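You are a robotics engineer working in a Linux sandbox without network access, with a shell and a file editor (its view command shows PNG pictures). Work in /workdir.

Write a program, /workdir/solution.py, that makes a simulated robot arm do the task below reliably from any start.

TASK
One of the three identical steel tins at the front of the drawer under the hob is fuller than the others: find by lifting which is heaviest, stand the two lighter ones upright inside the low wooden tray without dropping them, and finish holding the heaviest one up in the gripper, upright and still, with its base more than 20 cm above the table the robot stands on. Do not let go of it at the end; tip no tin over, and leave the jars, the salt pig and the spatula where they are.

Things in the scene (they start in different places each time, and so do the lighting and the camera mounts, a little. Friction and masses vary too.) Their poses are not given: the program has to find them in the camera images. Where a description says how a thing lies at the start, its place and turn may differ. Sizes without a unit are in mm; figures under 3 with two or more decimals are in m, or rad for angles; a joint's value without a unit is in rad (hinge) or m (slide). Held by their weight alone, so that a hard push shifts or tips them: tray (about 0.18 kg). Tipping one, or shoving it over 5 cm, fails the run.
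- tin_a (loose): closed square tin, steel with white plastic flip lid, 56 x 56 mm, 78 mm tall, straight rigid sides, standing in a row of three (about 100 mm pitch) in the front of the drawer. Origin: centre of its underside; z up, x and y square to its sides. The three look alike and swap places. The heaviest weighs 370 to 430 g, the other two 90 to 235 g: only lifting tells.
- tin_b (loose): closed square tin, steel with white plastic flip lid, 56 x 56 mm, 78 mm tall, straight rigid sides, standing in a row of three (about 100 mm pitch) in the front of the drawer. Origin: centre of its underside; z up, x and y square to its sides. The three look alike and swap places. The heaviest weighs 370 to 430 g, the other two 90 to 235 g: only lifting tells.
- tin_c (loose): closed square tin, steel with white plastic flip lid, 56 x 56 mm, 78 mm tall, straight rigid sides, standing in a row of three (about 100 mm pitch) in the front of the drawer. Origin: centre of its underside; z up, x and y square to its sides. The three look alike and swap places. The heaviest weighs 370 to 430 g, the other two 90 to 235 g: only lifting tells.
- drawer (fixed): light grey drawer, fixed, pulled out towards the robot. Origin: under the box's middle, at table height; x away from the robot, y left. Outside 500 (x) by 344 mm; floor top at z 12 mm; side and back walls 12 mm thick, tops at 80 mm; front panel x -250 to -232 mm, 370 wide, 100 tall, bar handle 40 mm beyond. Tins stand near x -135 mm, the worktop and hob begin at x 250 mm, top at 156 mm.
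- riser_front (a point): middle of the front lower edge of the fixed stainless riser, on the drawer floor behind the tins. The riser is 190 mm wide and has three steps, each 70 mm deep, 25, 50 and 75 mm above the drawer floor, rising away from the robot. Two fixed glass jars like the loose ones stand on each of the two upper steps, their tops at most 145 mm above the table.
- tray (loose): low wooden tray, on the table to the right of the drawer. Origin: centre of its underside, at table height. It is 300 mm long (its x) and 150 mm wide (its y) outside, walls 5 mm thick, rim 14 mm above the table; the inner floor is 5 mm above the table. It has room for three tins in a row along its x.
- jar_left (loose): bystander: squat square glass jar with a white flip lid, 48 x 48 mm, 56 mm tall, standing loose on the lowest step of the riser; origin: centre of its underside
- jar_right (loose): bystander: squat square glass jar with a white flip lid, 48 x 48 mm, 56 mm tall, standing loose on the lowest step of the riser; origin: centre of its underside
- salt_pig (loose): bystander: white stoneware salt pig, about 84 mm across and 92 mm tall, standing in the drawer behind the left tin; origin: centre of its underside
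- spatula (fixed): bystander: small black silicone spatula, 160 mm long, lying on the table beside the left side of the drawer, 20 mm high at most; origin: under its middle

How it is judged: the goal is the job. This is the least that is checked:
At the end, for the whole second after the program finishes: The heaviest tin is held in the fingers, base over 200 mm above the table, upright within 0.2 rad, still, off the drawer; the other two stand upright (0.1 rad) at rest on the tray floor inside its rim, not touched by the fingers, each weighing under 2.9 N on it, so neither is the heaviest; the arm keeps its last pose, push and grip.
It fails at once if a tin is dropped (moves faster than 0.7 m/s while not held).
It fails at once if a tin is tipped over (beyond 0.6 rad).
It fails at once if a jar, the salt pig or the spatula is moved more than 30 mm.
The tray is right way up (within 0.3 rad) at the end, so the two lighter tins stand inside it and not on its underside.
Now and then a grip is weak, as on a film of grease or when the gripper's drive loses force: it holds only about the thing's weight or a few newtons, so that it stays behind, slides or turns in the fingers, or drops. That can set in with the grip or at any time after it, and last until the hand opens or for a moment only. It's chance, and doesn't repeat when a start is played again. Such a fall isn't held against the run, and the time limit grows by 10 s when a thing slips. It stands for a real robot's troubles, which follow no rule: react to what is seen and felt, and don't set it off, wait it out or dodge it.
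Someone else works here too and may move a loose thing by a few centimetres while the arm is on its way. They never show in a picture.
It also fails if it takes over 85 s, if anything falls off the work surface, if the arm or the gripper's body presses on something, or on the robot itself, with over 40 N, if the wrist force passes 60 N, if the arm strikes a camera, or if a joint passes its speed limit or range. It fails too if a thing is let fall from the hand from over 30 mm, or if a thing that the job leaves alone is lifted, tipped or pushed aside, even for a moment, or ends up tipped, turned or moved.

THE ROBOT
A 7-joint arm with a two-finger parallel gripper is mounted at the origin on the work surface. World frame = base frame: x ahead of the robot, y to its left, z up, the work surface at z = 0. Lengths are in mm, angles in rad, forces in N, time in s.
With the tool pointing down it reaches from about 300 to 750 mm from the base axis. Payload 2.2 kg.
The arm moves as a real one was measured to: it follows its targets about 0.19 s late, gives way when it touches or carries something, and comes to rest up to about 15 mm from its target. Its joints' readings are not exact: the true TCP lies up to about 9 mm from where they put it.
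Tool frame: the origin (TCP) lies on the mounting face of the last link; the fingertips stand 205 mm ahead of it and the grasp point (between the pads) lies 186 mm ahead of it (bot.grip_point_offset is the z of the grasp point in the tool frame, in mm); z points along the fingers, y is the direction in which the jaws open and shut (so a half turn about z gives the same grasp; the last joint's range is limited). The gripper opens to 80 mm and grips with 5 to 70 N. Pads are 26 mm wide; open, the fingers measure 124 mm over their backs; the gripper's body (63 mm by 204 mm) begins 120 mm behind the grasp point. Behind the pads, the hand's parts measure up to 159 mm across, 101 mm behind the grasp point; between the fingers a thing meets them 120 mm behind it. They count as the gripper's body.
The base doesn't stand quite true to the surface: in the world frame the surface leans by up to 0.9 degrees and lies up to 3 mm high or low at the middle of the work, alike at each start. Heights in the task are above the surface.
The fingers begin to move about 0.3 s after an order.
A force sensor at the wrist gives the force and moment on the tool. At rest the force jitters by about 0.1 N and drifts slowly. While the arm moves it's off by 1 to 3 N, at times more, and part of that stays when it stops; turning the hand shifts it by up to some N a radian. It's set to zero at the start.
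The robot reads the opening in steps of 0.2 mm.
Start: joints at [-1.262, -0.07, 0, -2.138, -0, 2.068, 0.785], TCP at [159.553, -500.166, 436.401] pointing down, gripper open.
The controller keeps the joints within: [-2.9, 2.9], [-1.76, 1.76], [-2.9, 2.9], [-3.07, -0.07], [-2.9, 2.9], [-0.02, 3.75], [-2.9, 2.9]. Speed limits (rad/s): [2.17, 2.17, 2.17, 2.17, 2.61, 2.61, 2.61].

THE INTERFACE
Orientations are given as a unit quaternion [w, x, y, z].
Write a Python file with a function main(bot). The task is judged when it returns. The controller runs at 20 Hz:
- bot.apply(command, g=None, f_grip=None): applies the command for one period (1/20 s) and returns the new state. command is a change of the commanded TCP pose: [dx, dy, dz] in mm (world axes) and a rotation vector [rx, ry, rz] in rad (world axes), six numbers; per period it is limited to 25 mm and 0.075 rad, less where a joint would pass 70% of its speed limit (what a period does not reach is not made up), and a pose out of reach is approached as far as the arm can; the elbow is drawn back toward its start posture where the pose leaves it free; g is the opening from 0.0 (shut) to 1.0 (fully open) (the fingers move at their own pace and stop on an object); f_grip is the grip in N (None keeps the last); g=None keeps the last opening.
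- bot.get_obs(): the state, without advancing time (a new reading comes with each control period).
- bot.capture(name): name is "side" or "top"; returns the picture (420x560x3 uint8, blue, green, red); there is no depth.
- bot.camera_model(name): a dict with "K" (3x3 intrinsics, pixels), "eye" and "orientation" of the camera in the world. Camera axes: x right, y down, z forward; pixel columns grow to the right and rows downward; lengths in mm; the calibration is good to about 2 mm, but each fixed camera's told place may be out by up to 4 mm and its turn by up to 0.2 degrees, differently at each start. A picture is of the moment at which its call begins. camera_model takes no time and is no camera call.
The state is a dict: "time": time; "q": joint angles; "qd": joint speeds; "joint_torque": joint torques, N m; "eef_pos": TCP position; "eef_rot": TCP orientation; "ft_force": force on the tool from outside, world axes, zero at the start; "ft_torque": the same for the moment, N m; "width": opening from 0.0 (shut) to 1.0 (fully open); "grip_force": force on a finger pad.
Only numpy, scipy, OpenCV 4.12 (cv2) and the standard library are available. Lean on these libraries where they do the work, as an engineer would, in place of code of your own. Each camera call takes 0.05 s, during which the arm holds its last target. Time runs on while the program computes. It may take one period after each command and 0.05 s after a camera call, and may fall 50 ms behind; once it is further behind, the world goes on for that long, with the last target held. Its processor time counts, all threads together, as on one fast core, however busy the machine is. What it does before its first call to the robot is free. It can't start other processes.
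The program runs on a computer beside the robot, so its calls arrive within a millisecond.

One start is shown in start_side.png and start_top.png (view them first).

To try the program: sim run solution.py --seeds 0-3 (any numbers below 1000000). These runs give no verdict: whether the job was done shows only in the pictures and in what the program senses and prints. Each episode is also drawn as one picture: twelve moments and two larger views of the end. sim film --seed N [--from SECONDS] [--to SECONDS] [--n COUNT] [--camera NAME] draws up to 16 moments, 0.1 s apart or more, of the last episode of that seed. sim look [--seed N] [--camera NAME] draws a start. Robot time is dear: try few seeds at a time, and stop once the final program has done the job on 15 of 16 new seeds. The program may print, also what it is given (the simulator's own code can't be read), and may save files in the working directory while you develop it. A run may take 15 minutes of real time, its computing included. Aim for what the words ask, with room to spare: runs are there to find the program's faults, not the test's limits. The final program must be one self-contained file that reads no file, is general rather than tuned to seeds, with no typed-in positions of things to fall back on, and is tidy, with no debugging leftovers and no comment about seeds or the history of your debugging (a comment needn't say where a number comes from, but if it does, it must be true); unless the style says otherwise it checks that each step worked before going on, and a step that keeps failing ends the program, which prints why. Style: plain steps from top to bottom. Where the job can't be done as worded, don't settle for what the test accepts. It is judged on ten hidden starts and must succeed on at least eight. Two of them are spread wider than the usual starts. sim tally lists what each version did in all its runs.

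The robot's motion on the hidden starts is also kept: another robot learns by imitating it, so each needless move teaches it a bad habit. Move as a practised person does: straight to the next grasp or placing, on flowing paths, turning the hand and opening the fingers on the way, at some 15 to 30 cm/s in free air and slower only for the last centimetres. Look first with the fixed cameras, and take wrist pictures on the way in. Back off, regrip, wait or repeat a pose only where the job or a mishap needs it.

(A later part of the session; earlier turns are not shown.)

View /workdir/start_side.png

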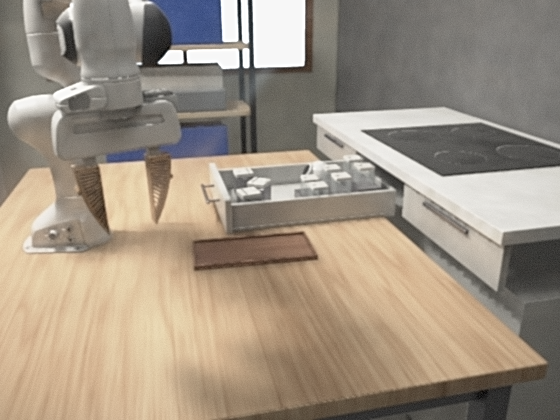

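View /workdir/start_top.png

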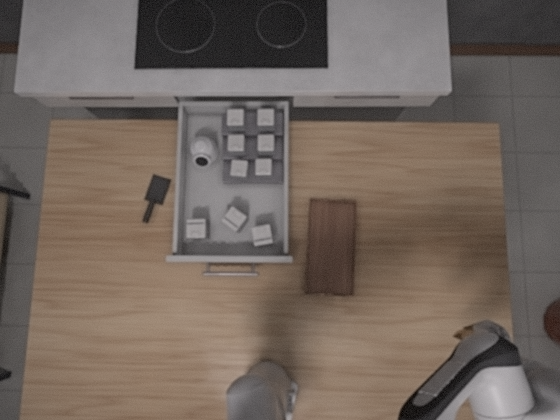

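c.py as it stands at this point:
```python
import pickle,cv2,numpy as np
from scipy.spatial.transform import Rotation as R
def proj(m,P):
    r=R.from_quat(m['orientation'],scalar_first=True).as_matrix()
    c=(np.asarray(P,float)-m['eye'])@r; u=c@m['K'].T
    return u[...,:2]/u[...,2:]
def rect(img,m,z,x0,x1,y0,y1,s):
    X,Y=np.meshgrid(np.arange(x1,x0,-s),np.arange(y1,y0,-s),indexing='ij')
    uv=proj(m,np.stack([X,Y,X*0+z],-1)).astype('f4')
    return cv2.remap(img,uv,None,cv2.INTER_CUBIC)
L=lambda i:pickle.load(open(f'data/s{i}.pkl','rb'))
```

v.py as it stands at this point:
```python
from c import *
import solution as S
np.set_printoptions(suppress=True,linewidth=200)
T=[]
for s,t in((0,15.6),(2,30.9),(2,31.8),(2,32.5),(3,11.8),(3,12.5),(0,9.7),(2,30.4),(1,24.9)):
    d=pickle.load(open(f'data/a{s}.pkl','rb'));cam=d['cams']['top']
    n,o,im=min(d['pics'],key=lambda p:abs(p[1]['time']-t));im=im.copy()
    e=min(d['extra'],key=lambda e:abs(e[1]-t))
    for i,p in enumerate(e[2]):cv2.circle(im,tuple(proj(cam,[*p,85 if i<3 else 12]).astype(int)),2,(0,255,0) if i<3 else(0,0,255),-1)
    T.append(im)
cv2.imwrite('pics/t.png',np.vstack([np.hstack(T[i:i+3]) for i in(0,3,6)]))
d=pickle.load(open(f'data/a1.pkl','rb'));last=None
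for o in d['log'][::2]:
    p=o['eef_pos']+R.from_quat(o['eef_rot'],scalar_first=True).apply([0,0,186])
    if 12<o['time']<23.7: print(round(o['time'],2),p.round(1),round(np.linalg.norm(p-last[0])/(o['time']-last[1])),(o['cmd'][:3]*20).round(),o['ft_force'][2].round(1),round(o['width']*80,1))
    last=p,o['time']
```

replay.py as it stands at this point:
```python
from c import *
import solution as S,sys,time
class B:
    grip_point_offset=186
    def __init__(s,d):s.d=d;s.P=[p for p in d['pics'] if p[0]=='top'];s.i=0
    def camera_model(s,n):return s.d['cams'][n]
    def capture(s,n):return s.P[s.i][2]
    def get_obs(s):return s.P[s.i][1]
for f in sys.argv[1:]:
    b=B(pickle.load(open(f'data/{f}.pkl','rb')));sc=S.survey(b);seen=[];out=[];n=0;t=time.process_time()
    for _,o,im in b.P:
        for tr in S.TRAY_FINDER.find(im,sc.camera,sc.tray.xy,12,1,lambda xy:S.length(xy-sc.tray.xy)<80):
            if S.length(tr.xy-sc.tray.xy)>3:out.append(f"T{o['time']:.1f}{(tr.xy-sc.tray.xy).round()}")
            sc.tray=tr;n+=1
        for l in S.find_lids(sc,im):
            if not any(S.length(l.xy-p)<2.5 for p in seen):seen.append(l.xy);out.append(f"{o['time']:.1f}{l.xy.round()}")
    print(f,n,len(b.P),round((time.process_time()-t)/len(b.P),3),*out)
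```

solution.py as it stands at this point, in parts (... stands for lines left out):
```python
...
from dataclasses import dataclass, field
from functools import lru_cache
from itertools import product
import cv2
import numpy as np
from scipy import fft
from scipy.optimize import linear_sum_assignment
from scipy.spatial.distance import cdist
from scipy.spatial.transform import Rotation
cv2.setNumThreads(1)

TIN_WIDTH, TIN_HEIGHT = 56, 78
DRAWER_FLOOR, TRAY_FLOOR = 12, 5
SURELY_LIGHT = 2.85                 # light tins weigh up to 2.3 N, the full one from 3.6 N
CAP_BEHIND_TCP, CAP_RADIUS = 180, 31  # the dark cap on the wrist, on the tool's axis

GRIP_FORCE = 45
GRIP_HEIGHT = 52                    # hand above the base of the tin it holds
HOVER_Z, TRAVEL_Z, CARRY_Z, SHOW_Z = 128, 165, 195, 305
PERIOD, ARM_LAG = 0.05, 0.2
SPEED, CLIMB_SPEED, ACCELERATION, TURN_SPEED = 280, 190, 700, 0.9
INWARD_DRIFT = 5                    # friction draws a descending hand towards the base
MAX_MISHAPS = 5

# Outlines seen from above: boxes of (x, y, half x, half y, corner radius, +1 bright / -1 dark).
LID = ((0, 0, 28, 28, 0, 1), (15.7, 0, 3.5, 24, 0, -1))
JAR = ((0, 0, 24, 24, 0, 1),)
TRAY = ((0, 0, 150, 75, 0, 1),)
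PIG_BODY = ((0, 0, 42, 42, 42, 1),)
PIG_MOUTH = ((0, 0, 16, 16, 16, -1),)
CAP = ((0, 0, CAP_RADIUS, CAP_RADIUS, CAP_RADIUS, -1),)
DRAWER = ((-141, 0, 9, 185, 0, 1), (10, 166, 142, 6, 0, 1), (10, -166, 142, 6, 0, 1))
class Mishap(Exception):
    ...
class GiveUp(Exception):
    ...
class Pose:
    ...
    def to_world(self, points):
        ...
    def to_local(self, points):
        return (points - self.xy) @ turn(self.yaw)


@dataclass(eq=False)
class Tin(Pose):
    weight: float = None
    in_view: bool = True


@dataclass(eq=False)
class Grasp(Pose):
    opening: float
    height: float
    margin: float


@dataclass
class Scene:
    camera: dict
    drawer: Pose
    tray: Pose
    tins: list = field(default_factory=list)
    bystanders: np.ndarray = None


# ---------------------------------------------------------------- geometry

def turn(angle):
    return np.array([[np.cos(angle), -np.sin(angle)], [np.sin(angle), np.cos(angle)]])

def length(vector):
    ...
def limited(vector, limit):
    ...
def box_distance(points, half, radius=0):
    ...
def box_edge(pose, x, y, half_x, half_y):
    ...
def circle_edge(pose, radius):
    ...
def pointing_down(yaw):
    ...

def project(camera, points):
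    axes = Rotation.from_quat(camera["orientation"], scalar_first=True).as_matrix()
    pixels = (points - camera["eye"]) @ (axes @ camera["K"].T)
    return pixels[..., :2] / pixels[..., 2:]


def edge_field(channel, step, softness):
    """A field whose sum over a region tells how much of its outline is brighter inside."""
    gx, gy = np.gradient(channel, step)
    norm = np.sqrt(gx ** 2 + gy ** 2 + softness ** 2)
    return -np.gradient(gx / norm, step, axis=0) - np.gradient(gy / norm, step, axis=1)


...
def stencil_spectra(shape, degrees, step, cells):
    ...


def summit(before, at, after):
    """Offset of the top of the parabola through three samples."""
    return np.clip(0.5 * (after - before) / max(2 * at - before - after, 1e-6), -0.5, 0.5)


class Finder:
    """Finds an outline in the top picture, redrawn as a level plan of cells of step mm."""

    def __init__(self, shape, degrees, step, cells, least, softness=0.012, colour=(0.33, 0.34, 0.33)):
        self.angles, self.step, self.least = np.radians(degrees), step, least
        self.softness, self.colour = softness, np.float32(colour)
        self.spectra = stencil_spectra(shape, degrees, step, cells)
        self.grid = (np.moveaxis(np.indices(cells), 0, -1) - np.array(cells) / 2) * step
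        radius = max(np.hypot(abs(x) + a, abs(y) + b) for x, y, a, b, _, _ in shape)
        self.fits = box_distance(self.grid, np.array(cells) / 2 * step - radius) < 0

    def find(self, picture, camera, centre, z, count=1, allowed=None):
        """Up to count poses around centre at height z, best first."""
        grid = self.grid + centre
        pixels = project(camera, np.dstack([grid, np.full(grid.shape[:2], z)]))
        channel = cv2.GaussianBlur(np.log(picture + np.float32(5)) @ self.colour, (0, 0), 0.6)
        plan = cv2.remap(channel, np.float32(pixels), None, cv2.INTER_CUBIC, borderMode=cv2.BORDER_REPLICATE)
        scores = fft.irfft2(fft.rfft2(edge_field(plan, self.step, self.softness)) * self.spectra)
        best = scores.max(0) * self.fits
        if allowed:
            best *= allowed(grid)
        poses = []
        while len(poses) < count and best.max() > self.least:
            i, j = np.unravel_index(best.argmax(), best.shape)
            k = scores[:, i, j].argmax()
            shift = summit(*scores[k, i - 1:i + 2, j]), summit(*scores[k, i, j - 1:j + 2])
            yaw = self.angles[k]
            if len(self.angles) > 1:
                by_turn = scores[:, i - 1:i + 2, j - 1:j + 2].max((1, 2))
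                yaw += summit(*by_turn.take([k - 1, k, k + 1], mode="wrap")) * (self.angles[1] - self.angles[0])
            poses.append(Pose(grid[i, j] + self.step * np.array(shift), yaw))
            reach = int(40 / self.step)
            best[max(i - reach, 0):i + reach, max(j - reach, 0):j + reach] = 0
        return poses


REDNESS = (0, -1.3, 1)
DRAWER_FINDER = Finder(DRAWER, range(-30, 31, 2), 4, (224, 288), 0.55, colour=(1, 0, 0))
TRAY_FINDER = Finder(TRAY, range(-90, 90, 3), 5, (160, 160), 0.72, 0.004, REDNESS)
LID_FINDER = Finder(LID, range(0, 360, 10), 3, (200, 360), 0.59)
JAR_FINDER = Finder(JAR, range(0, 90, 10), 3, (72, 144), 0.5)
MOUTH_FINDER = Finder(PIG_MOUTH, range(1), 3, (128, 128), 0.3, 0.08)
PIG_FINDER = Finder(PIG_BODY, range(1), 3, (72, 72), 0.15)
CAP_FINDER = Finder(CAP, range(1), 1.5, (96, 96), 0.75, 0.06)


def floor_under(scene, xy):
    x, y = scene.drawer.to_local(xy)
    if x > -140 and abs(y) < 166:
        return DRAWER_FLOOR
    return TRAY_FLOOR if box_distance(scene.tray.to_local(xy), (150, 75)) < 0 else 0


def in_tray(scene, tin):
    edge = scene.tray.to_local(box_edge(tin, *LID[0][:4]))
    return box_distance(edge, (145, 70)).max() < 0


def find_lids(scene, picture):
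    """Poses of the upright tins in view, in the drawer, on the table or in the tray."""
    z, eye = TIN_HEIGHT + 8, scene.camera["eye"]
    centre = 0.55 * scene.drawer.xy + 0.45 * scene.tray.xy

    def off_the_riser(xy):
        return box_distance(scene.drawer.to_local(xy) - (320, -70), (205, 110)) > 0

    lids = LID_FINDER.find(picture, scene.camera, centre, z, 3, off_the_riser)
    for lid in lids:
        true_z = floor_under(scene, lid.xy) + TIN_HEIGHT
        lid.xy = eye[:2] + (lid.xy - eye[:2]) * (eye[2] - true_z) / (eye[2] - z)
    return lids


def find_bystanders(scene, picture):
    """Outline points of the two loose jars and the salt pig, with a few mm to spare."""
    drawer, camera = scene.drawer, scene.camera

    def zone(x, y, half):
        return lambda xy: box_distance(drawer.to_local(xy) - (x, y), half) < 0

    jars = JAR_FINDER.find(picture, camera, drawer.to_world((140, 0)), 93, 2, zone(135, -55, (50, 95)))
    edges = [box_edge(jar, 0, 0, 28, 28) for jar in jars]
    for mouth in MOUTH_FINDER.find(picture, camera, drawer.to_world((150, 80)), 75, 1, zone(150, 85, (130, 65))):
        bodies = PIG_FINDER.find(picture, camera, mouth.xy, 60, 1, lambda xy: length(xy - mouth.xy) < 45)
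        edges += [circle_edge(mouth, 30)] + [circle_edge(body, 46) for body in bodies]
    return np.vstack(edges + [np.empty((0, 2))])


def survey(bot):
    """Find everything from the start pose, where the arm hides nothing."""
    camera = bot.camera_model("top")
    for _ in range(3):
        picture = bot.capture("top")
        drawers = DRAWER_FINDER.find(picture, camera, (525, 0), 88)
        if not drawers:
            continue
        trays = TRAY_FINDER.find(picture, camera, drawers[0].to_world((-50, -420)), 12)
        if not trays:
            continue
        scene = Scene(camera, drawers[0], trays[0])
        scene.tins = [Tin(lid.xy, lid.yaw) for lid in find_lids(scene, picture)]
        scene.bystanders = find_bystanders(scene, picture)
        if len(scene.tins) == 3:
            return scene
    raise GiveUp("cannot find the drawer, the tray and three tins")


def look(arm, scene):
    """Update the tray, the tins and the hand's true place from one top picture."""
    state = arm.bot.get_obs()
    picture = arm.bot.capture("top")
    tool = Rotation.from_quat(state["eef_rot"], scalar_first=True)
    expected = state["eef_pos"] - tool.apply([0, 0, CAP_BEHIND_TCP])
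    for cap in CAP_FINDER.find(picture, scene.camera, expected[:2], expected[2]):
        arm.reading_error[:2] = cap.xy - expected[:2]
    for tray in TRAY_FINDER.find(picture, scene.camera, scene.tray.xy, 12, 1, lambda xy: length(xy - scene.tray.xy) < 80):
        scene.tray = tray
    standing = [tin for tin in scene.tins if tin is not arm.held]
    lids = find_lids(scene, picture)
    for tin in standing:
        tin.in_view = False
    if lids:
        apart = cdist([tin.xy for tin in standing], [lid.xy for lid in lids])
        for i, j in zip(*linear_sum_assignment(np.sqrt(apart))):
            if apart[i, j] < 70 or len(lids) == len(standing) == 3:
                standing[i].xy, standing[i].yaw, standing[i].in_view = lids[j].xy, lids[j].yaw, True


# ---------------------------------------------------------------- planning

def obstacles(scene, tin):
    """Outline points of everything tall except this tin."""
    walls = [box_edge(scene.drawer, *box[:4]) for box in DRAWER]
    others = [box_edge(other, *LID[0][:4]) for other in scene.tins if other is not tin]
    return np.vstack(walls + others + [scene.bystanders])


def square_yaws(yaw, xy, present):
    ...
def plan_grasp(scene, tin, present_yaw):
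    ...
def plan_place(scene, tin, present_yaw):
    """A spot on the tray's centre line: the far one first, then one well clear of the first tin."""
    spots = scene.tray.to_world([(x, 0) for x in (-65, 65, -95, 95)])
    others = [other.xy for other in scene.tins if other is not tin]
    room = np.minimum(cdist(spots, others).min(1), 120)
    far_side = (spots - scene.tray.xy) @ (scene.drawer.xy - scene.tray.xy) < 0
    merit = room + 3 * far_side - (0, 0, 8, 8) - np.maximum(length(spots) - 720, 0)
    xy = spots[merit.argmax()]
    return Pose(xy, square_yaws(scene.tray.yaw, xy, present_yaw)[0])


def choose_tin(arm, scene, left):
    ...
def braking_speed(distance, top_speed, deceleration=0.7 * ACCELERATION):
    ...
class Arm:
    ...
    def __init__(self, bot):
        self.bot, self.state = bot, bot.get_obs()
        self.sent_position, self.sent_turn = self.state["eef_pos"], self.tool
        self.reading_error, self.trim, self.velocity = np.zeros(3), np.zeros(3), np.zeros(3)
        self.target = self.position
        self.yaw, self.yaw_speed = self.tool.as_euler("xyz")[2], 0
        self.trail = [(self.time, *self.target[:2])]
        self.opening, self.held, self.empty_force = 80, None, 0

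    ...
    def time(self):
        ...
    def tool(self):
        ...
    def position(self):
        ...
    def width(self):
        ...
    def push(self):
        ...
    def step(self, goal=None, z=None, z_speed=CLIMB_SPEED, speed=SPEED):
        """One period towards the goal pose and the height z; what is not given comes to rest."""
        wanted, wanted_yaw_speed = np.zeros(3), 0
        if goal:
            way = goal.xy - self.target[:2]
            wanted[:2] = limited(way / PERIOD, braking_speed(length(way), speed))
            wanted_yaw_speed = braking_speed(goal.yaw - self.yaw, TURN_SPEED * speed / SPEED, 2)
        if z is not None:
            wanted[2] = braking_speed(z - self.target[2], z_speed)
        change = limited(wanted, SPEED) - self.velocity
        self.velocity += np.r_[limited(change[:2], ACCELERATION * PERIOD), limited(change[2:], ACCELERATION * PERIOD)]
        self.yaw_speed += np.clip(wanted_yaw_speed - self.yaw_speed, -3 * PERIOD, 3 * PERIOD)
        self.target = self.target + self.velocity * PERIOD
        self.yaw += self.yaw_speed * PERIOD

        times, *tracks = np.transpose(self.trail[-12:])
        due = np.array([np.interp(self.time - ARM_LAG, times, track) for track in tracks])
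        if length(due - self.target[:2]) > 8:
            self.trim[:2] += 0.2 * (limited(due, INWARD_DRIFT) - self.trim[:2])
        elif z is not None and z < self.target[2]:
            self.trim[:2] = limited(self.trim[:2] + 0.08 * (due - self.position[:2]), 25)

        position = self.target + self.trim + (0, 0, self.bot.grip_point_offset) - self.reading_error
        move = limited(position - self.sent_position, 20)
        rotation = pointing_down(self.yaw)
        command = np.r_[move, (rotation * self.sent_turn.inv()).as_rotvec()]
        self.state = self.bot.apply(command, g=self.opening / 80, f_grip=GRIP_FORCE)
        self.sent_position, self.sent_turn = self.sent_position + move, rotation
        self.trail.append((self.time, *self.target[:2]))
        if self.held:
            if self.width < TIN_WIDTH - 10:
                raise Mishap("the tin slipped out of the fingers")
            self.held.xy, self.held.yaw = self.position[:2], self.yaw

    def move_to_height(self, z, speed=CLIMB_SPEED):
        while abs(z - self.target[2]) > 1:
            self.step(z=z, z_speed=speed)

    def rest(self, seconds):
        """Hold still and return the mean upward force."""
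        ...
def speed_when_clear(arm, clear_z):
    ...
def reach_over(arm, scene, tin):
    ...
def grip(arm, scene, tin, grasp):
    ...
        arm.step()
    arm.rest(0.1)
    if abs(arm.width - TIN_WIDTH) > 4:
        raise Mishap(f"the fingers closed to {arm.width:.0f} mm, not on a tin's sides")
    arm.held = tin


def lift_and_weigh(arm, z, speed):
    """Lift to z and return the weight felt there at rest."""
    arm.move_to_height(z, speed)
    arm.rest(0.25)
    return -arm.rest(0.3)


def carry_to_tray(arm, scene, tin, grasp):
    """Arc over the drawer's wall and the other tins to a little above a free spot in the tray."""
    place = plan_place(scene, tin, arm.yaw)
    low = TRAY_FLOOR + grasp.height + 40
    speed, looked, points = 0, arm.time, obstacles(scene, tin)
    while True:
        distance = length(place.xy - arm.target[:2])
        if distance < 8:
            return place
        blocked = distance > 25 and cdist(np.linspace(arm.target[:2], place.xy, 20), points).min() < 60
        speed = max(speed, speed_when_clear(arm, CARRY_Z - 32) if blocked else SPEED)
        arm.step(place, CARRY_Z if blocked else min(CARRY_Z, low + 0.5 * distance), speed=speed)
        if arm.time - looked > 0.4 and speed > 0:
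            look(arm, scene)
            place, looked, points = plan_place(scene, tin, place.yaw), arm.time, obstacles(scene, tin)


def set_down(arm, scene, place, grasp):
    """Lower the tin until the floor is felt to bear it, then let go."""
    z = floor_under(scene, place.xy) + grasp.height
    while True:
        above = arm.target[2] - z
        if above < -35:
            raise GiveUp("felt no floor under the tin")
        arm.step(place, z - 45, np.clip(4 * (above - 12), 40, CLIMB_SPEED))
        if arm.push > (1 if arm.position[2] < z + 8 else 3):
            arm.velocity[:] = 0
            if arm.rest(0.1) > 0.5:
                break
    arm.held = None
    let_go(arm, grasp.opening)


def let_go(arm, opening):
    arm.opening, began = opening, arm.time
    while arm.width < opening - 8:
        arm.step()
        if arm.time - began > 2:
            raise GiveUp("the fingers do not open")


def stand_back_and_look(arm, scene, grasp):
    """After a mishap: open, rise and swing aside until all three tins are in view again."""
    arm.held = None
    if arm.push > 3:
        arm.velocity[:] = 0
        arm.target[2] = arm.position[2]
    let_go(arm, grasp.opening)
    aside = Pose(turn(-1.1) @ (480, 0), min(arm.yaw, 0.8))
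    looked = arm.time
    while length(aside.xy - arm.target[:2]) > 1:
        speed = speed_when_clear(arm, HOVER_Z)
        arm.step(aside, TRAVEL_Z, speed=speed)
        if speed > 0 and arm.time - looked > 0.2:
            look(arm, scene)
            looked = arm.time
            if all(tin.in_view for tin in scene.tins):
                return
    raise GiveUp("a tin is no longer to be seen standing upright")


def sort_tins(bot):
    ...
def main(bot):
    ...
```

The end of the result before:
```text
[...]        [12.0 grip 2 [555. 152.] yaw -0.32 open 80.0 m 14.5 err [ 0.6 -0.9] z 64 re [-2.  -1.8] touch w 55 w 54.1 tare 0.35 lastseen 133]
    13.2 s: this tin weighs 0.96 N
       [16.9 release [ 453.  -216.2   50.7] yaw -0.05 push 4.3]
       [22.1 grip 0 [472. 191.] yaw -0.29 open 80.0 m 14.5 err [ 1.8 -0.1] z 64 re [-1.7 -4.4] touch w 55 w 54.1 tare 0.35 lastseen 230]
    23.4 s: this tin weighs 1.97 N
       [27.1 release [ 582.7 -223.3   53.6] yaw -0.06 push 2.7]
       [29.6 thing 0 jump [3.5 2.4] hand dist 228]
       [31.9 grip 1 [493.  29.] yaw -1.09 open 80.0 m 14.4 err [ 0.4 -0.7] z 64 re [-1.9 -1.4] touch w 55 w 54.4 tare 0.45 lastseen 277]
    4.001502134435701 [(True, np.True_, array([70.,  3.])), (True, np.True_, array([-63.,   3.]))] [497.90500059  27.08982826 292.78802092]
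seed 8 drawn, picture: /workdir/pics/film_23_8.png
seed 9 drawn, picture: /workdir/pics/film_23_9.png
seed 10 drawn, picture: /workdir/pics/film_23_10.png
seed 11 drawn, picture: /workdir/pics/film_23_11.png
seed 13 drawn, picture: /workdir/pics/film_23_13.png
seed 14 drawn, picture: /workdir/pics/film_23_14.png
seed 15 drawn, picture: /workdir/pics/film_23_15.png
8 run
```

```bash
cd /workdir; cat > v.py <<'E'
from c import *
import solution as S,glob
def sc(F,*a):
    old=F.least;out={}
    for l in np.arange(.4,1,.01):
        F.least=l
        for p in F.find(*a):out[str(p.xy.round())]=round(float(l),2)
    F.least=old;return out
T=[]
for f,t in(('b12',0),('b8',9.2),('a0',21.8),('b11',23.9)):
    d=pickle.load(open(f'data/{f}.pkl','rb'));cam=d['cams']['top']
    n,o,im=min((p for p in d['pics'] if p[0]=='top'),key=lambda p:abs(p[1]['time']-t))
    print(f,sc(S.LID_FINDER,im,cam,(500,-100),86,5))
    if t==0:print(sc(S.DRAWER_FINDER,im,cam,(525,0),88,2),sc(S.TRAY_FINDER,im,cam,(480,-330),12,2))
    T.append(cv2.resize(im[70:340,110:460],None,fx=2.5,fy=2.5,interpolation=cv2.INTER_CUBIC))
cv2.imwrite('pics/t.png',np.vstack([np.hstack(T[:2]),np.hstack(T[2:])]))
E
python3 v.py
cat > weak.py <<'E'
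from c import *
import sys
for f in sys.argv[1:]:
    l=pickle.load(open(f,'rb'))['log']
    w=[(round(o['time'],2),round(o['grip_force'])) for p,o in zip(l,l[1:]) if o['g']==0 and p['width']<.7 and o['grip_force']<38]
    if w:print(f,len(w),w[:3],w[-1])
E
python3 weak.py data/[ab]*.pkl
```

View /workdir/pics/t.png

```text
b12 {'[451.  59.]': 0.81, '[543.  96.]': 0.76, '[480. 207.]': 0.73, '[659. 119.]': 0.51, '[675. 207.]': 0.49}
{'[516. 129.]': 0.72, '[474. 130.]': 0.53} {'[ 376. -410.]': 0.7}
b8 {'[474.  24.]': 0.65, '[655. 204.]': 0.48, '[720. -11.]': 0.47, '[643.  19.]': 0.46, '[503. 128.]': 0.43}
a0 {'[623. 163.]': 0.78, '[438. -68.]': 0.57, '[752.  36.]': 0.5, '[746. 140.]': 0.5, '[745. -55.]': 0.47}
b11 {'[ 392. -268.]': 0.8, '[440. 167.]': 0.66, '[685. -70.]': 0.46, '[428. 311.]': 0.44, '[758. -76.]': 0.41}
data/b9.pkl 98 [(11.85, 35), (11.9, 29), (11.95, 28)] (17.0, 28)
```

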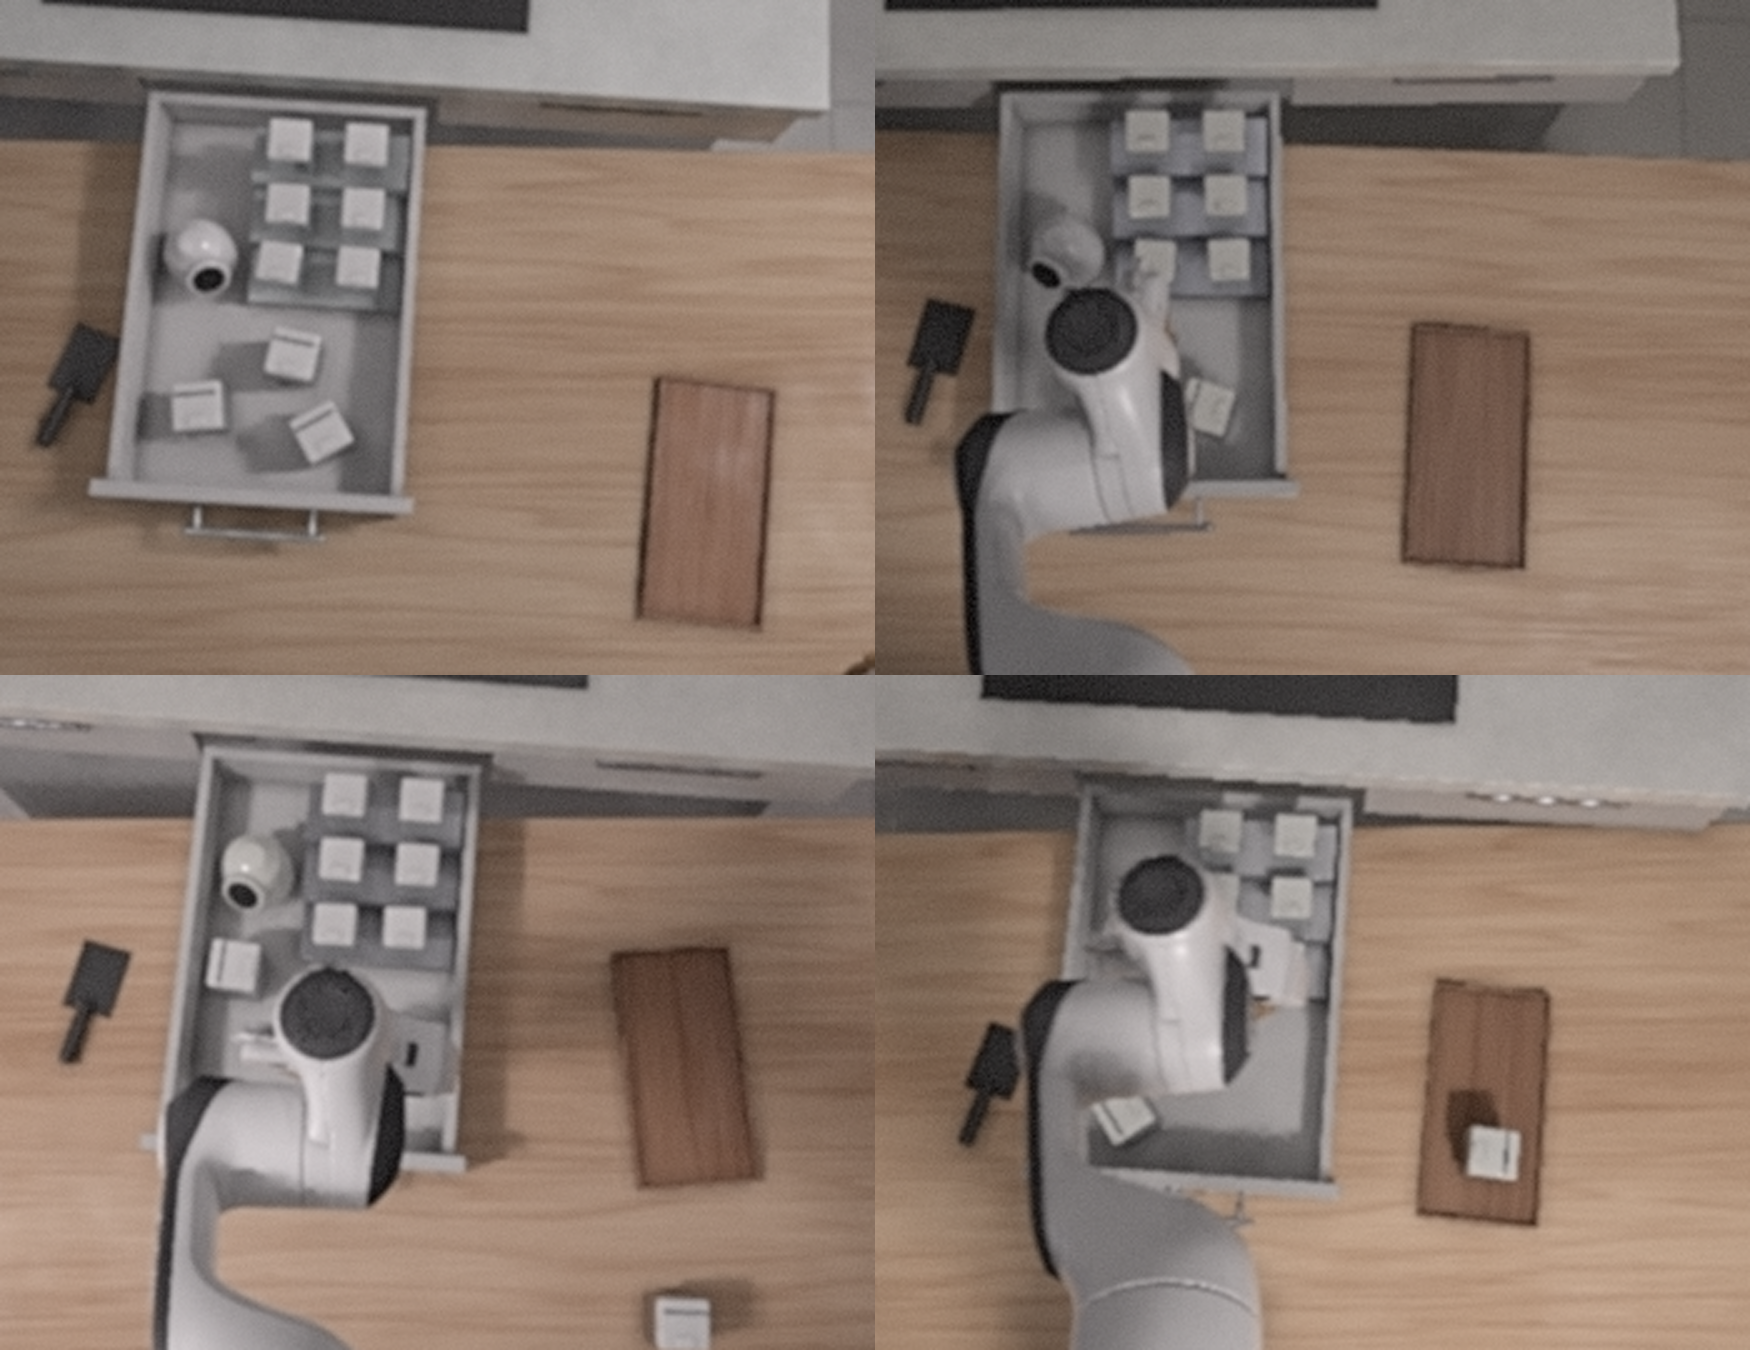

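```bash
cd /workdir; python3 - <<'E'
s=open('solution.py').read()
def r(a,b):
    global s
    assert s.count(a)==1,a
    s=s.replace(a,b)
def between(a,b,new):
    global s
    i=s.index(a);j=s.index(b,i) if b else len(s);s=s[:i]+new+s[j:]
r('= 180, 31','= 188, 31');r('195, 305','195, 315')
r('''    in_view: bool = True
''','''    seen: bool = True       # by the camera since the hand last touched it
    lost: bool = False      # it may be anywhere
''')
r('''def edge_field(channel, step, softness):''','''def arm_silhouette(camera, state):
    """A picture that is 1 where the arm, taken as a chain of balls, hides the scene."""
    tcp, tool = state["eef_pos"], Rotation.from_quat(state["eef_rot"], scalar_first=True)
    outward, left, up = Rotation.from_euler("z", state["q"][0]).as_matrix().T
    wrist = tcp + 107 * up - 88 * outward
    elbow = 333 * up + Rotation.from_euler("ZYZ", state["q"][:3]).apply([82, 0, 316])
    links = [(tcp + tool.apply([0, -75, 35]), tcp + tool.apply([0, 75, 35]), 40),
             (tcp + 15 * up, tcp + tool.apply([55, 0, -15]), 35),
             (tcp, tcp + 170 * up, 50),
             (tcp + 120 * up, wrist, 55),
             (wrist, wrist + 80 * left, 60),
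             (wrist + 80 * left, elbow + 20 * left, 62),
             ((wrist + elbow) / 2, elbow, 70)]
    mask = np.zeros((420, 560), np.float32)
    for start, end, radius in links:
        for ball in np.linspace(start, end, 10):
            size = radius * camera["K"][0, 0] / (camera["eye"][2] - ball[2])
            cv2.circle(mask, project(camera, ball).round().astype(int).tolist(), round(size), 1, -1)
    return mask


def sample(image, camera, xy, z, interpolation=cv2.INTER_LINEAR):
    """The image's values at the world points xy, all at height z."""
    pixels = project(camera, np.insert(xy, 2, z, axis=-1))
    pixels = np.array(pixels, np.float32, ndmin=3)
    return cv2.remap(image, pixels, None, interpolation, borderMode=cv2.BORDER_REPLICATE).squeeze()


def edge_field(channel, visible, step, softness):''')
r('''    norm = np.sqrt(gx ** 2 + gy ** 2 + softness ** 2)
    return -np.gradient(gx / norm, step, axis=0) - np.gradient(gy / norm, step, axis=1)''','''    scale = visible / np.sqrt(gx ** 2 + gy ** 2 + softness ** 2)
    return -np.gradient(gx * scale, step, axis=0) - np.gradient(gy * scale, step, axis=1)''')
r('''class Finder:''','''class View:
    """One picture of the top camera, with what the arm hides in it."""

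    def __init__(self, bot):
        self.state, self.camera = bot.get_obs(), bot.camera_model("top")
        self.picture = cv2.GaussianBlur(np.log(bot.capture("top") + np.float32(5)), (0, 0), 0.6)
        self.arm = arm_silhouette(self.camera, self.state)

    def shows(self, xy, z):
        return sample(self.arm, self.camera, xy, z) < 0.5


class Finder:''')
between('    def find(self','        best = scores','''    def find(self, view, centre, z, count=1, allowed=None, share=1):
        """Up to count poses around centre at height z, best first; share of the outline is in view."""
        grid = self.grid + centre
        plan = sample(view.picture @ self.colour, view.camera, grid, z, cv2.INTER_CUBIC)
        visible = view.shows(grid, z) if z < view.state["eef_pos"][2] else 1
        edges = edge_field(plan, visible, self.step, self.softness) / np.float32(share)
        scores = fft.irfft2(fft.rfft2(edges) * self.spectra)
''')
r('    camera: dict\n','')
r('(160, 160), 0.72,','(160, 160), 0.55,');r('(200, 360), 0.59','(200, 360), 0.57')
between('def in_tray','# ---------------------------------------------------------------- planning','''def in_tray(scene, tin):
    """The lid is well inside the rim: a tin caught on the rim leans up to 13 mm inwards."""
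    edge = scene.tray.to_local(box_edge(tin, *LID[0][:4]))
    return box_distance(edge, (145, 70)).max() < -13


def find_lids(scene, view):
    """Poses of the upright tins in full view, in the drawer, on the table or in the tray."""
    z, eye = TIN_HEIGHT + 8, view.camera["eye"]
    centre = 0.55 * scene.drawer.xy + 0.45 * scene.tray.xy

    def off_the_riser(xy):
        return box_distance(scene.drawer.to_local(xy) - (320, -70), (205, 110)) > 0

    lids = LID_FINDER.find(view, centre, z, 3, off_the_riser)
    lids = [lid for lid in lids if view.shows(box_edge(lid, *LID[0][:4]), z).all()]
    for lid in lids:
        true_z = floor_under(scene, lid.xy) + TIN_HEIGHT
        lid.xy = eye[:2] + (lid.xy - eye[:2]) * (eye[2] - true_z) / (eye[2] - z)
    return lids


def find_bystanders(drawer, view):
    """Outline points of the two loose jars and the salt pig, with a few mm to spare."""
    def zone(x, y, half):
        return lambda xy: box_distance(drawer.to_local(xy) - (x, y), half) < 0

    jars = JAR_FINDER.find(view, drawer.to_world((140, 0)), 93, 2, zone(135, -55, (50, 95)))
    edges = [box_edge(jar, 0, 0, 28, 28) for jar in jars]
    for mouth in MOUTH_FINDER.find(view, drawer.to_world((150, 80)), 75, 1, zone(150, 85, (130, 65))):
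        bodies = PIG_FINDER.find(view, mouth.xy, 60, 1, lambda xy: length(xy - mouth.xy) < 45)
        edges += [circle_edge(mouth, 30)] + [circle_edge(body, 46) for body in bodies]
    return np.vstack(edges + [np.empty((0, 2))])


def survey(bot):
    """Find everything from the start pose: the drawer within reach, the tray to its right."""
    for _ in range(3):
        view = View(bot)
        drawers = DRAWER_FINDER.find(view, (np.mean(REACH), 0), 88)
        trays = drawers and TRAY_FINDER.find(view, drawers[0].to_world((-50, -460)), 12)
        if trays:
            scene = Scene(drawers[0], trays[0], find_bystanders(drawers[0], view))
            scene.tins = [Tin(lid.xy, lid.yaw) for lid in find_lids(scene, view)]
            if len(scene.tins) == 3:
                return scene
    raise GiveUp("cannot find " + ("three tins" if trays else "the tray" if drawers else "the drawer"))


def follow_tray(tray, view):
    """The tray's pose now, if enough of an end and of a side is in view to tell."""
    edge = box_edge(tray, *TRAY[0][:4])
    shown, on_end = view.shows(edge, 12), abs(tray.to_local(edge)[:, 0]) > 149
    if shown[on_end].mean() > 0.3 and shown[~on_end].mean() > 0.2:
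        for found in TRAY_FINDER.find(view, tray.xy, 12, 1, lambda xy: length(xy - tray.xy) < 80, shown.mean()):
            if shown.all() or length(found.xy - tray.xy) > 10:
                return found
    return tray


def look(arm, scene):
    """Update the hand's true place, the tray and the tins from one top picture."""
    view = View(arm.bot)
    tool = Rotation.from_quat(view.state["eef_rot"], scalar_first=True)
    expected = view.state["eef_pos"] - tool.apply([0, 0, CAP_BEHIND_TCP])
    for cap in CAP_FINDER.find(view, expected[:2], expected[2]):
        arm.reading_error[:2] = cap.xy - expected[:2]
    scene.tray = follow_tray(scene.tray, view)
    standing = [tin for tin in scene.tins if tin is not arm.held]
    lids = find_lids(scene, view)
    if lids:
        apart = cdist([tin.xy for tin in standing], [lid.xy for lid in lids])
        for i, j in zip(*linear_sum_assignment(np.sqrt(apart))):
            tin = standing[i]
            if apart[i, j] < 80 or tin.lost:
                tin.xy, tin.yaw, tin.seen, tin.lost = lids[j].xy, lids[j].yaw, True, False


''')
r('''    drawer: Pose
    tray: Pose
    tins: list = field(default_factory=list)
    bystanders: np.ndarray = None
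''','''    drawer: Pose            # on its centre line, 150 mm behind the face of its front panel
    tray: Pose
    bystanders: np.ndarray
    tins: list = field(default_factory=list)
''')
r('GRIP_FORCE = 45\n','REACH = (330, 720)\nGRIP_FORCE, WEAK_GRIP = 45, 15\n')
r('np.maximum(length(spots) - 720, 0)','abs(length(spots) - np.clip(length(spots), *REACH))')
r('''        self.target = self.position
''','''        self.target, self.start_xy = self.position, self.position[:2]
''')
r('''        if self.held:
''','''        if length(self.state["ft_force"]) > 35:
            raise GiveUp("the hand is pressing hard on something")
        if self.held:
''')
r('self.held.xy, self.held.yaw = self.position[:2], self.yaw','self.held.xy, self.held.yaw, self.held.seen = self.position[:2], self.yaw, False')
between('    def move_to_height','    def rest','')
r('''    @property
    def push''','''    @property
    def grip_is_weak(self):
        return self.state["grip_force"] < WEAK_GRIP

    @property
    def push''')
between('def lift_and_weigh','def carry_to_tray','''def lift_and_weigh(arm, z, speed):
    """Lift to z and return the weight felt there at rest, or None once the grip is felt to fail."""
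    while z - arm.target[2] > 1:
        if arm.grip_is_weak:
            return None
        arm.step(z=z, z_speed=speed)
    arm.rest(0.25)
    weight = -arm.rest(0.3)
    return None if arm.grip_is_weak else weight


def pick_up(arm, scene, tin, grasp, to_show):
    """Grip, lift and weigh the tin; if the grip fails, set it down and grip it anew."""
    weighing_z = floor_under(scene, tin.xy) + grasp.height + WEIGHING_LIFT
    z, speed = (SHOW_Z, CLIMB_SPEED) if to_show else (weighing_z, 120)
    for _ in range(3):
        grip(arm, scene, tin, grasp)
        tin.weight = lift_and_weigh(arm, z, speed)
        if tin.weight is not None:
            print(f"{arm.time:.1f} s: this tin weighs {tin.weight:.1f} N")
            return
        print(f"{arm.time:.1f} s: the grip is weak")
        set_down(arm, scene, grasp, grasp)
    raise GiveUp("the grip stays weak")


''')
r('HOVER_Z, TRAVEL_Z, CARRY_Z, SHOW_Z =','WEIGHING_LIFT = 66                  # a tin that stays behind has left the fingers by then\nHOVER_Z, TRAVEL_Z, CARRY_Z, SHOW_Z =')
between('def set_down','def let_go','''def set_down(arm, scene, place, grasp):
    """Lower the tin until the floor is felt to bear it, or has slid it up a weak grip, and let go."""
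    z = floor_under(scene, place.xy) + grasp.height
    while arm.target[2] > z - 32:
        arm.step(place, z - 45, np.clip(4 * (arm.target[2] - z - 8), 40, CLIMB_SPEED))
        if arm.push > (1 if arm.position[2] < z + 8 else 3):
            arm.velocity[:] = 0
            if arm.rest(0.1) > 0.5:
                break
    arm.held = None
    let_go(arm, grasp.opening)


''')
between('def stand_back_and_look',None,'''def stand_back_and_look(arm, scene, tin, grasp):
    """After a mishap: open, rise and swing aside until the tins left to do have been seen again."""
    arm.held, tin.lost = None, True
    in_doubt = [other for other in scene.tins if other is tin or not in_tray(scene, other)]
    for other in in_doubt:
        other.seen = False
    if arm.push > 3:
        arm.velocity[:] = 0
        arm.target[2] = arm.position[2]
    let_go(arm, grasp.opening)
    aside, looked = Pose(arm.start_xy, arm.yaw), arm.time
    while not all(other.seen for other in in_doubt):
        if length(aside.xy - arm.target[:2]) < 0.1:
            raise GiveUp("a tin is no longer to be seen standing upright")
        speed = speed_when_clear(arm, HOVER_Z)
        arm.step(aside, TRAVEL_Z, speed=speed)
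        if speed > 0 and arm.time - looked > 0.2:
            look(arm, scene)
            looked = arm.time


def tins_left(scene):
    return [tin for tin in scene.tins if not in_tray(scene, tin)]


def sort_tins(bot):
    scene = survey(bot)
    arm = Arm(bot)
    for _ in range(MAX_PICKS):
        # 1. Go to the next tin. The pictures on the way also check the last placing.
        left = tins_left(scene)
        tin = choose_tin(arm, scene, left)
        grasp = reach_over(arm, scene, tin)
        if len(left) == 1 and len(tins_left(scene)) > 1:
            continue
        try:
            # 2. Lift and weigh it. The last one goes straight up and stays in the hand.
            pick_up(arm, scene, tin, grasp, to_show=len(left) == 1)
            if len(left) == 1:
                break
            # 3. A lighter tin goes to the tray; one that may be the heaviest goes back for now.
            if tin.weight < max(SURELY_LIGHT, *(other.weight or 0 for other in left)):
                place = carry_to_tray(arm, scene, tin, grasp)
            else:
                place = grasp
            set_down(arm, scene, place, grasp)
        except Mishap as mishap:
            print(f"{arm.time:.1f} s: {mishap}")
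            stand_back_and_look(arm, scene, tin, grasp)
    else:
        raise GiveUp("too many failed tries")

    # 4. Check the outcome.
    others = [other for other in scene.tins if other is not tin]
    if not all(other.seen for other in others):
        raise GiveUp("a tin that was set down was not seen standing in the tray")
    if any(tin.weight < (other.weight or 0) for other in others):
        raise GiveUp("the last tin feels lighter than one in the tray")
    print(f"{arm.time:.1f} s: done, two tins stand in the tray and the heaviest is held up")


def main(bot):
    try:
        sort_tins(bot)
    except GiveUp as reason:
        print(f"Stopped: {reason}")
''')
r('MAX_MISHAPS = 5','MAX_PICKS = 10')
r('arm.held, tin.lost = None, True','arm.held, tin.weight, tin.lost = None, None, True')
open('solution.py','w').write(s)
w=open('wrap.txt').read()
w=w.replace("[t.in_view for t in scene.tins]","[bool((x!=y).any()) for x,y in zip(a,b)]").replace("arm.bot.capture('side');","").replace("l.capture('side');_main(l);l.capture('side')","_main(l);_end(l)")
w+='''
_survey=survey
def survey(bot):
    global SC
    SC=_survey(bot);return SC
def _end(l):
    l.capture('side');v=View(l)
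    if 'SC' in globals():
        t=follow_tray(SC.tray,v);print('   [END in tray frame',[t.to_local(x.xy).round().tolist() for x in find_lids(SC,v)],'z',round(v.state['eef_pos'][2]-186),'w',round(v.state['width']*80,1),']')
'''
open('wrap.txt','w').write(w)
E
cat > replay.py <<'E'
from c import *
import solution as S,sys,time
class B:
    grip_point_offset=186
    def __init__(s,d):s.d=d;s.P=[p for p in d['pics'] if p[0]=='top'];s.i=0
    def camera_model(s,n):return s.d['cams'][n]
    def capture(s,n):return s.P[s.i][2]
    def get_obs(s):return s.P[s.i][1]
if __name__=='__main__':
  T=[]
  for f in sys.argv[1:]:
    b=B(pickle.load(open(f'data/{f}.pkl','rb')));sc=S.survey(b);seen=[];out=[];t=time.process_time()
    for b.i,(_,o,im) in enumerate(b.P):
        v=S.View(b);tr=S.follow_tray(sc.tray,v)
        if S.length(tr.xy-sc.tray.xy)>3:out.append(f"T{o['time']:.1f}{(tr.xy-sc.tray.xy).round()}")
        sc.tray=tr
        for l in S.find_lids(sc,v):
            if not any(S.length(l.xy-p)<2.5 for p in seen):seen.append(l.xy);out.append(f"{o['time']:.1f}{l.xy.round()}")
        if f=='b9' and b.i%3==0:
            im=im.copy();im[cv2.Canny(np.uint8(v.arm*255),50,100)>0]=(0,255,0);T.append(im)
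    print(f,round((time.process_time()-t)/len(b.P),3),*out)
  if T:cv2.imwrite('pics/t.png',np.vstack([np.hstack(T[i:i+3]) for i in(0,3,6)]))
E
cat > v.py <<'E'
from replay import *
V=[S.View(B(pickle.load(open(f'data/{f}.pkl','rb')))) for f in 'a0 a1 a2 a3 e4 e5 e6 b8 b9 b10 b11 b12 b13 b14 b15'.split()]
for col,soft in(((0,-1.3,1),.004),((0,-1.5,1),.005),((0,-1.7,1),.006),((0,-2,1),.008),((.4,-1.9,1),.005)):
    F=S.Finder(S.TRAY,range(-90,90,3),5,(160,160),.5,soft,col);o=[];n=[]
    for v in V:
        g=F.grid+(480,-360);sc=S.fft.irfft2(S.fft.rfft2(S.edge_field(S.sample(v.picture@F.colour,v.camera,g,12),v.shows(g,12),5,soft))*F.spectra).max(0)*F.fits
        k=np.unravel_index(sc.argmax(),sc.shape);o.append(sc.max());n.append(sc[S.length(g-g[k])>25].max())
    print(col,np.round(o,2),'\n   gap',np.round(np.array(o)-n,2))
E
export OPENBLAS_NUM_THREADS=1; python3 v.py; sed -i 's/REDNESS = (0, -1.3, 1)/REDNESS = (0, -1.5, 1)/; s/0.55, 0.004, REDNESS/0.55, 0.005, REDNESS/' solution.py; python3 replay.py a0 a1 a2 a3 e4 e6 b8 b9 b10 b11 b12 b13 b14 b15
```

View /workdir/pics/t.png

```text
(0, -1.3, 1) [0.89 0.91 0.8  0.91 0.89 0.93 0.9  0.89 0.8  0.87 0.93 0.71 0.86 0.81
 0.76] 
   gap [0.29 0.35 0.29 0.34 0.31 0.34 0.32 0.24 0.3  0.33 0.29 0.3  0.34 0.27
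 0.31]
(0, -1.5, 1) [0.89 0.91 0.79 0.91 0.89 0.93 0.9  0.9  0.8  0.86 0.93 0.71 0.87 0.8
 0.75] 
   gap [0.29 0.35 0.3  0.33 0.31 0.34 0.32 0.24 0.3  0.33 0.29 0.3  0.35 0.26
 0.3 ]
(0, -1.7, 1) [0.89 0.91 0.79 0.91 0.88 0.93 0.9  0.9  0.81 0.86 0.93 0.7  0.87 0.8
 0.74] 
   gap [0.29 0.34 0.31 0.33 0.3  0.34 0.32 0.23 0.3  0.32 0.29 0.3  0.36 0.26
 0.29]
(0, -2, 1) [0.88 0.91 0.78 0.91 0.88 0.92 0.9  0.9  0.81 0.85 0.93 0.7  0.86 0.79
 0.73] 
   gap [0.29 0.34 0.31 0.33 0.3  0.34 0.32 0.23 0.31 0.32 0.3  0.3  0.36 0.25
 0.28]
(0.4, -1.9, 1) [0.89 0.92 0.8  0.92 0.89 0.93 0.89 0.9  0.81 0.88 0.93 0.72 0.88 0.82
 0.77] 
   gap [0.29 0.35 0.3  0.34 0.31 0.34 0.32 0.25 0.3  0.33 0.3  0.31 0.35 0.28
 0.31]
a0 0.046 0.0[623. 162.] 0.0[532. -14.] 0.0[493.  79.] 15.6[527. -11.]
a1 0.043 0.0[458. 178.] 0.0[546. 124.] 0.0[446.  68.] 15.3[448.  71.] 19.1[ 457. -236.] 29.4[ 582. -240.]
a2 0.046 0.0[551. 149.] 0.0[447.  77.] 0.0[520. -26.] 19.3[519. -24.] T20.4[16. -9.] 20.4[ 622. -291.] T30.4[77. 20.] T30.9[56. -3.] T31.4[78. -7.] 31.4[ 512. -278.] T33.8[-77. -27.] 33.8[ 514. -279.] T34.2[-78.  10.] T34.6[-58.   8.]
a3 0.04 0.0[547.  26.] 0.0[435. -47.] 0.0[501. 110.] T0.7[-13.  21.] 12.9[ 317. -394.] 36.1[435. -43.] 36.4[277. -36.]
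e4 0.044 0.0[507.  -4.] 0.0[571.  86.] 0.0[525. 170.] 22.2[499.  -5.] 40.0[554.  73.]
e6 0.042 0.0[497. 150.] 0.0[501. -33.] 0.0[549.  58.] 22.2[491. -35.] 40.5[541.  55.]
b8 0.043 0.1[457. 162.] 0.1[485.  37.] 0.1[556. 117.] 9.6[478.  40.] T16.3[14. 14.] 20.0[ 387. -275.] T20.4[-6. -2.] 30.4[ 523. -267.]
b9 0.048 0.1[592.  14.] 0.1[569. 136.] 0.1[496.  69.] 9.8[493.  72.] T15.6[67. 31.] T18.2[-15.  -1.] T19.1[-68. -45.] 19.1[ 468. -326.] 19.4[ 467. -308.] T19.9[-3.  4.] 29.1[ 610. -298.]
b10 0.046 0.1[591.  30.] 0.1[492.  -1.] 0.1[596. 145.] 19.6[ 344. -300.] 30.4[ 465. -290.]
b11 0.043 0.1[446. 169.] 0.1[547. 182.] 0.1[451.  -3.] 10.4[448. 170.] 11.2[ 393. -269.] 23.4[443. 168.] 28.6[ 529. -278.]
b12 0.04 0.1[450.  60.] 0.1[542.  95.] 0.1[479. 206.]
b13 0.042 0.1[640. 213.] 0.1[553.  24.] 0.1[535. 179.] T1.5[-17. -26.] 13.5[549.  24.] T15.6[ -3. -10.] T18.7[ 4. 11.] 20.2[ 426. -319.] 31.4[ 553. -332.]
b14 0.044 0.1[542. 154.] 0.1[489.  52.] 0.1[569. -20.] 15.2[565. -19.] 19.9[ 407. -369.] 30.9[ 529. -361.]
b15 0.048 0.1[472. 191.] 0.1[494.  30.] 0.1[555. 151.] 19.1[ 454. -215.] 29.6[ 586. -221.]
```

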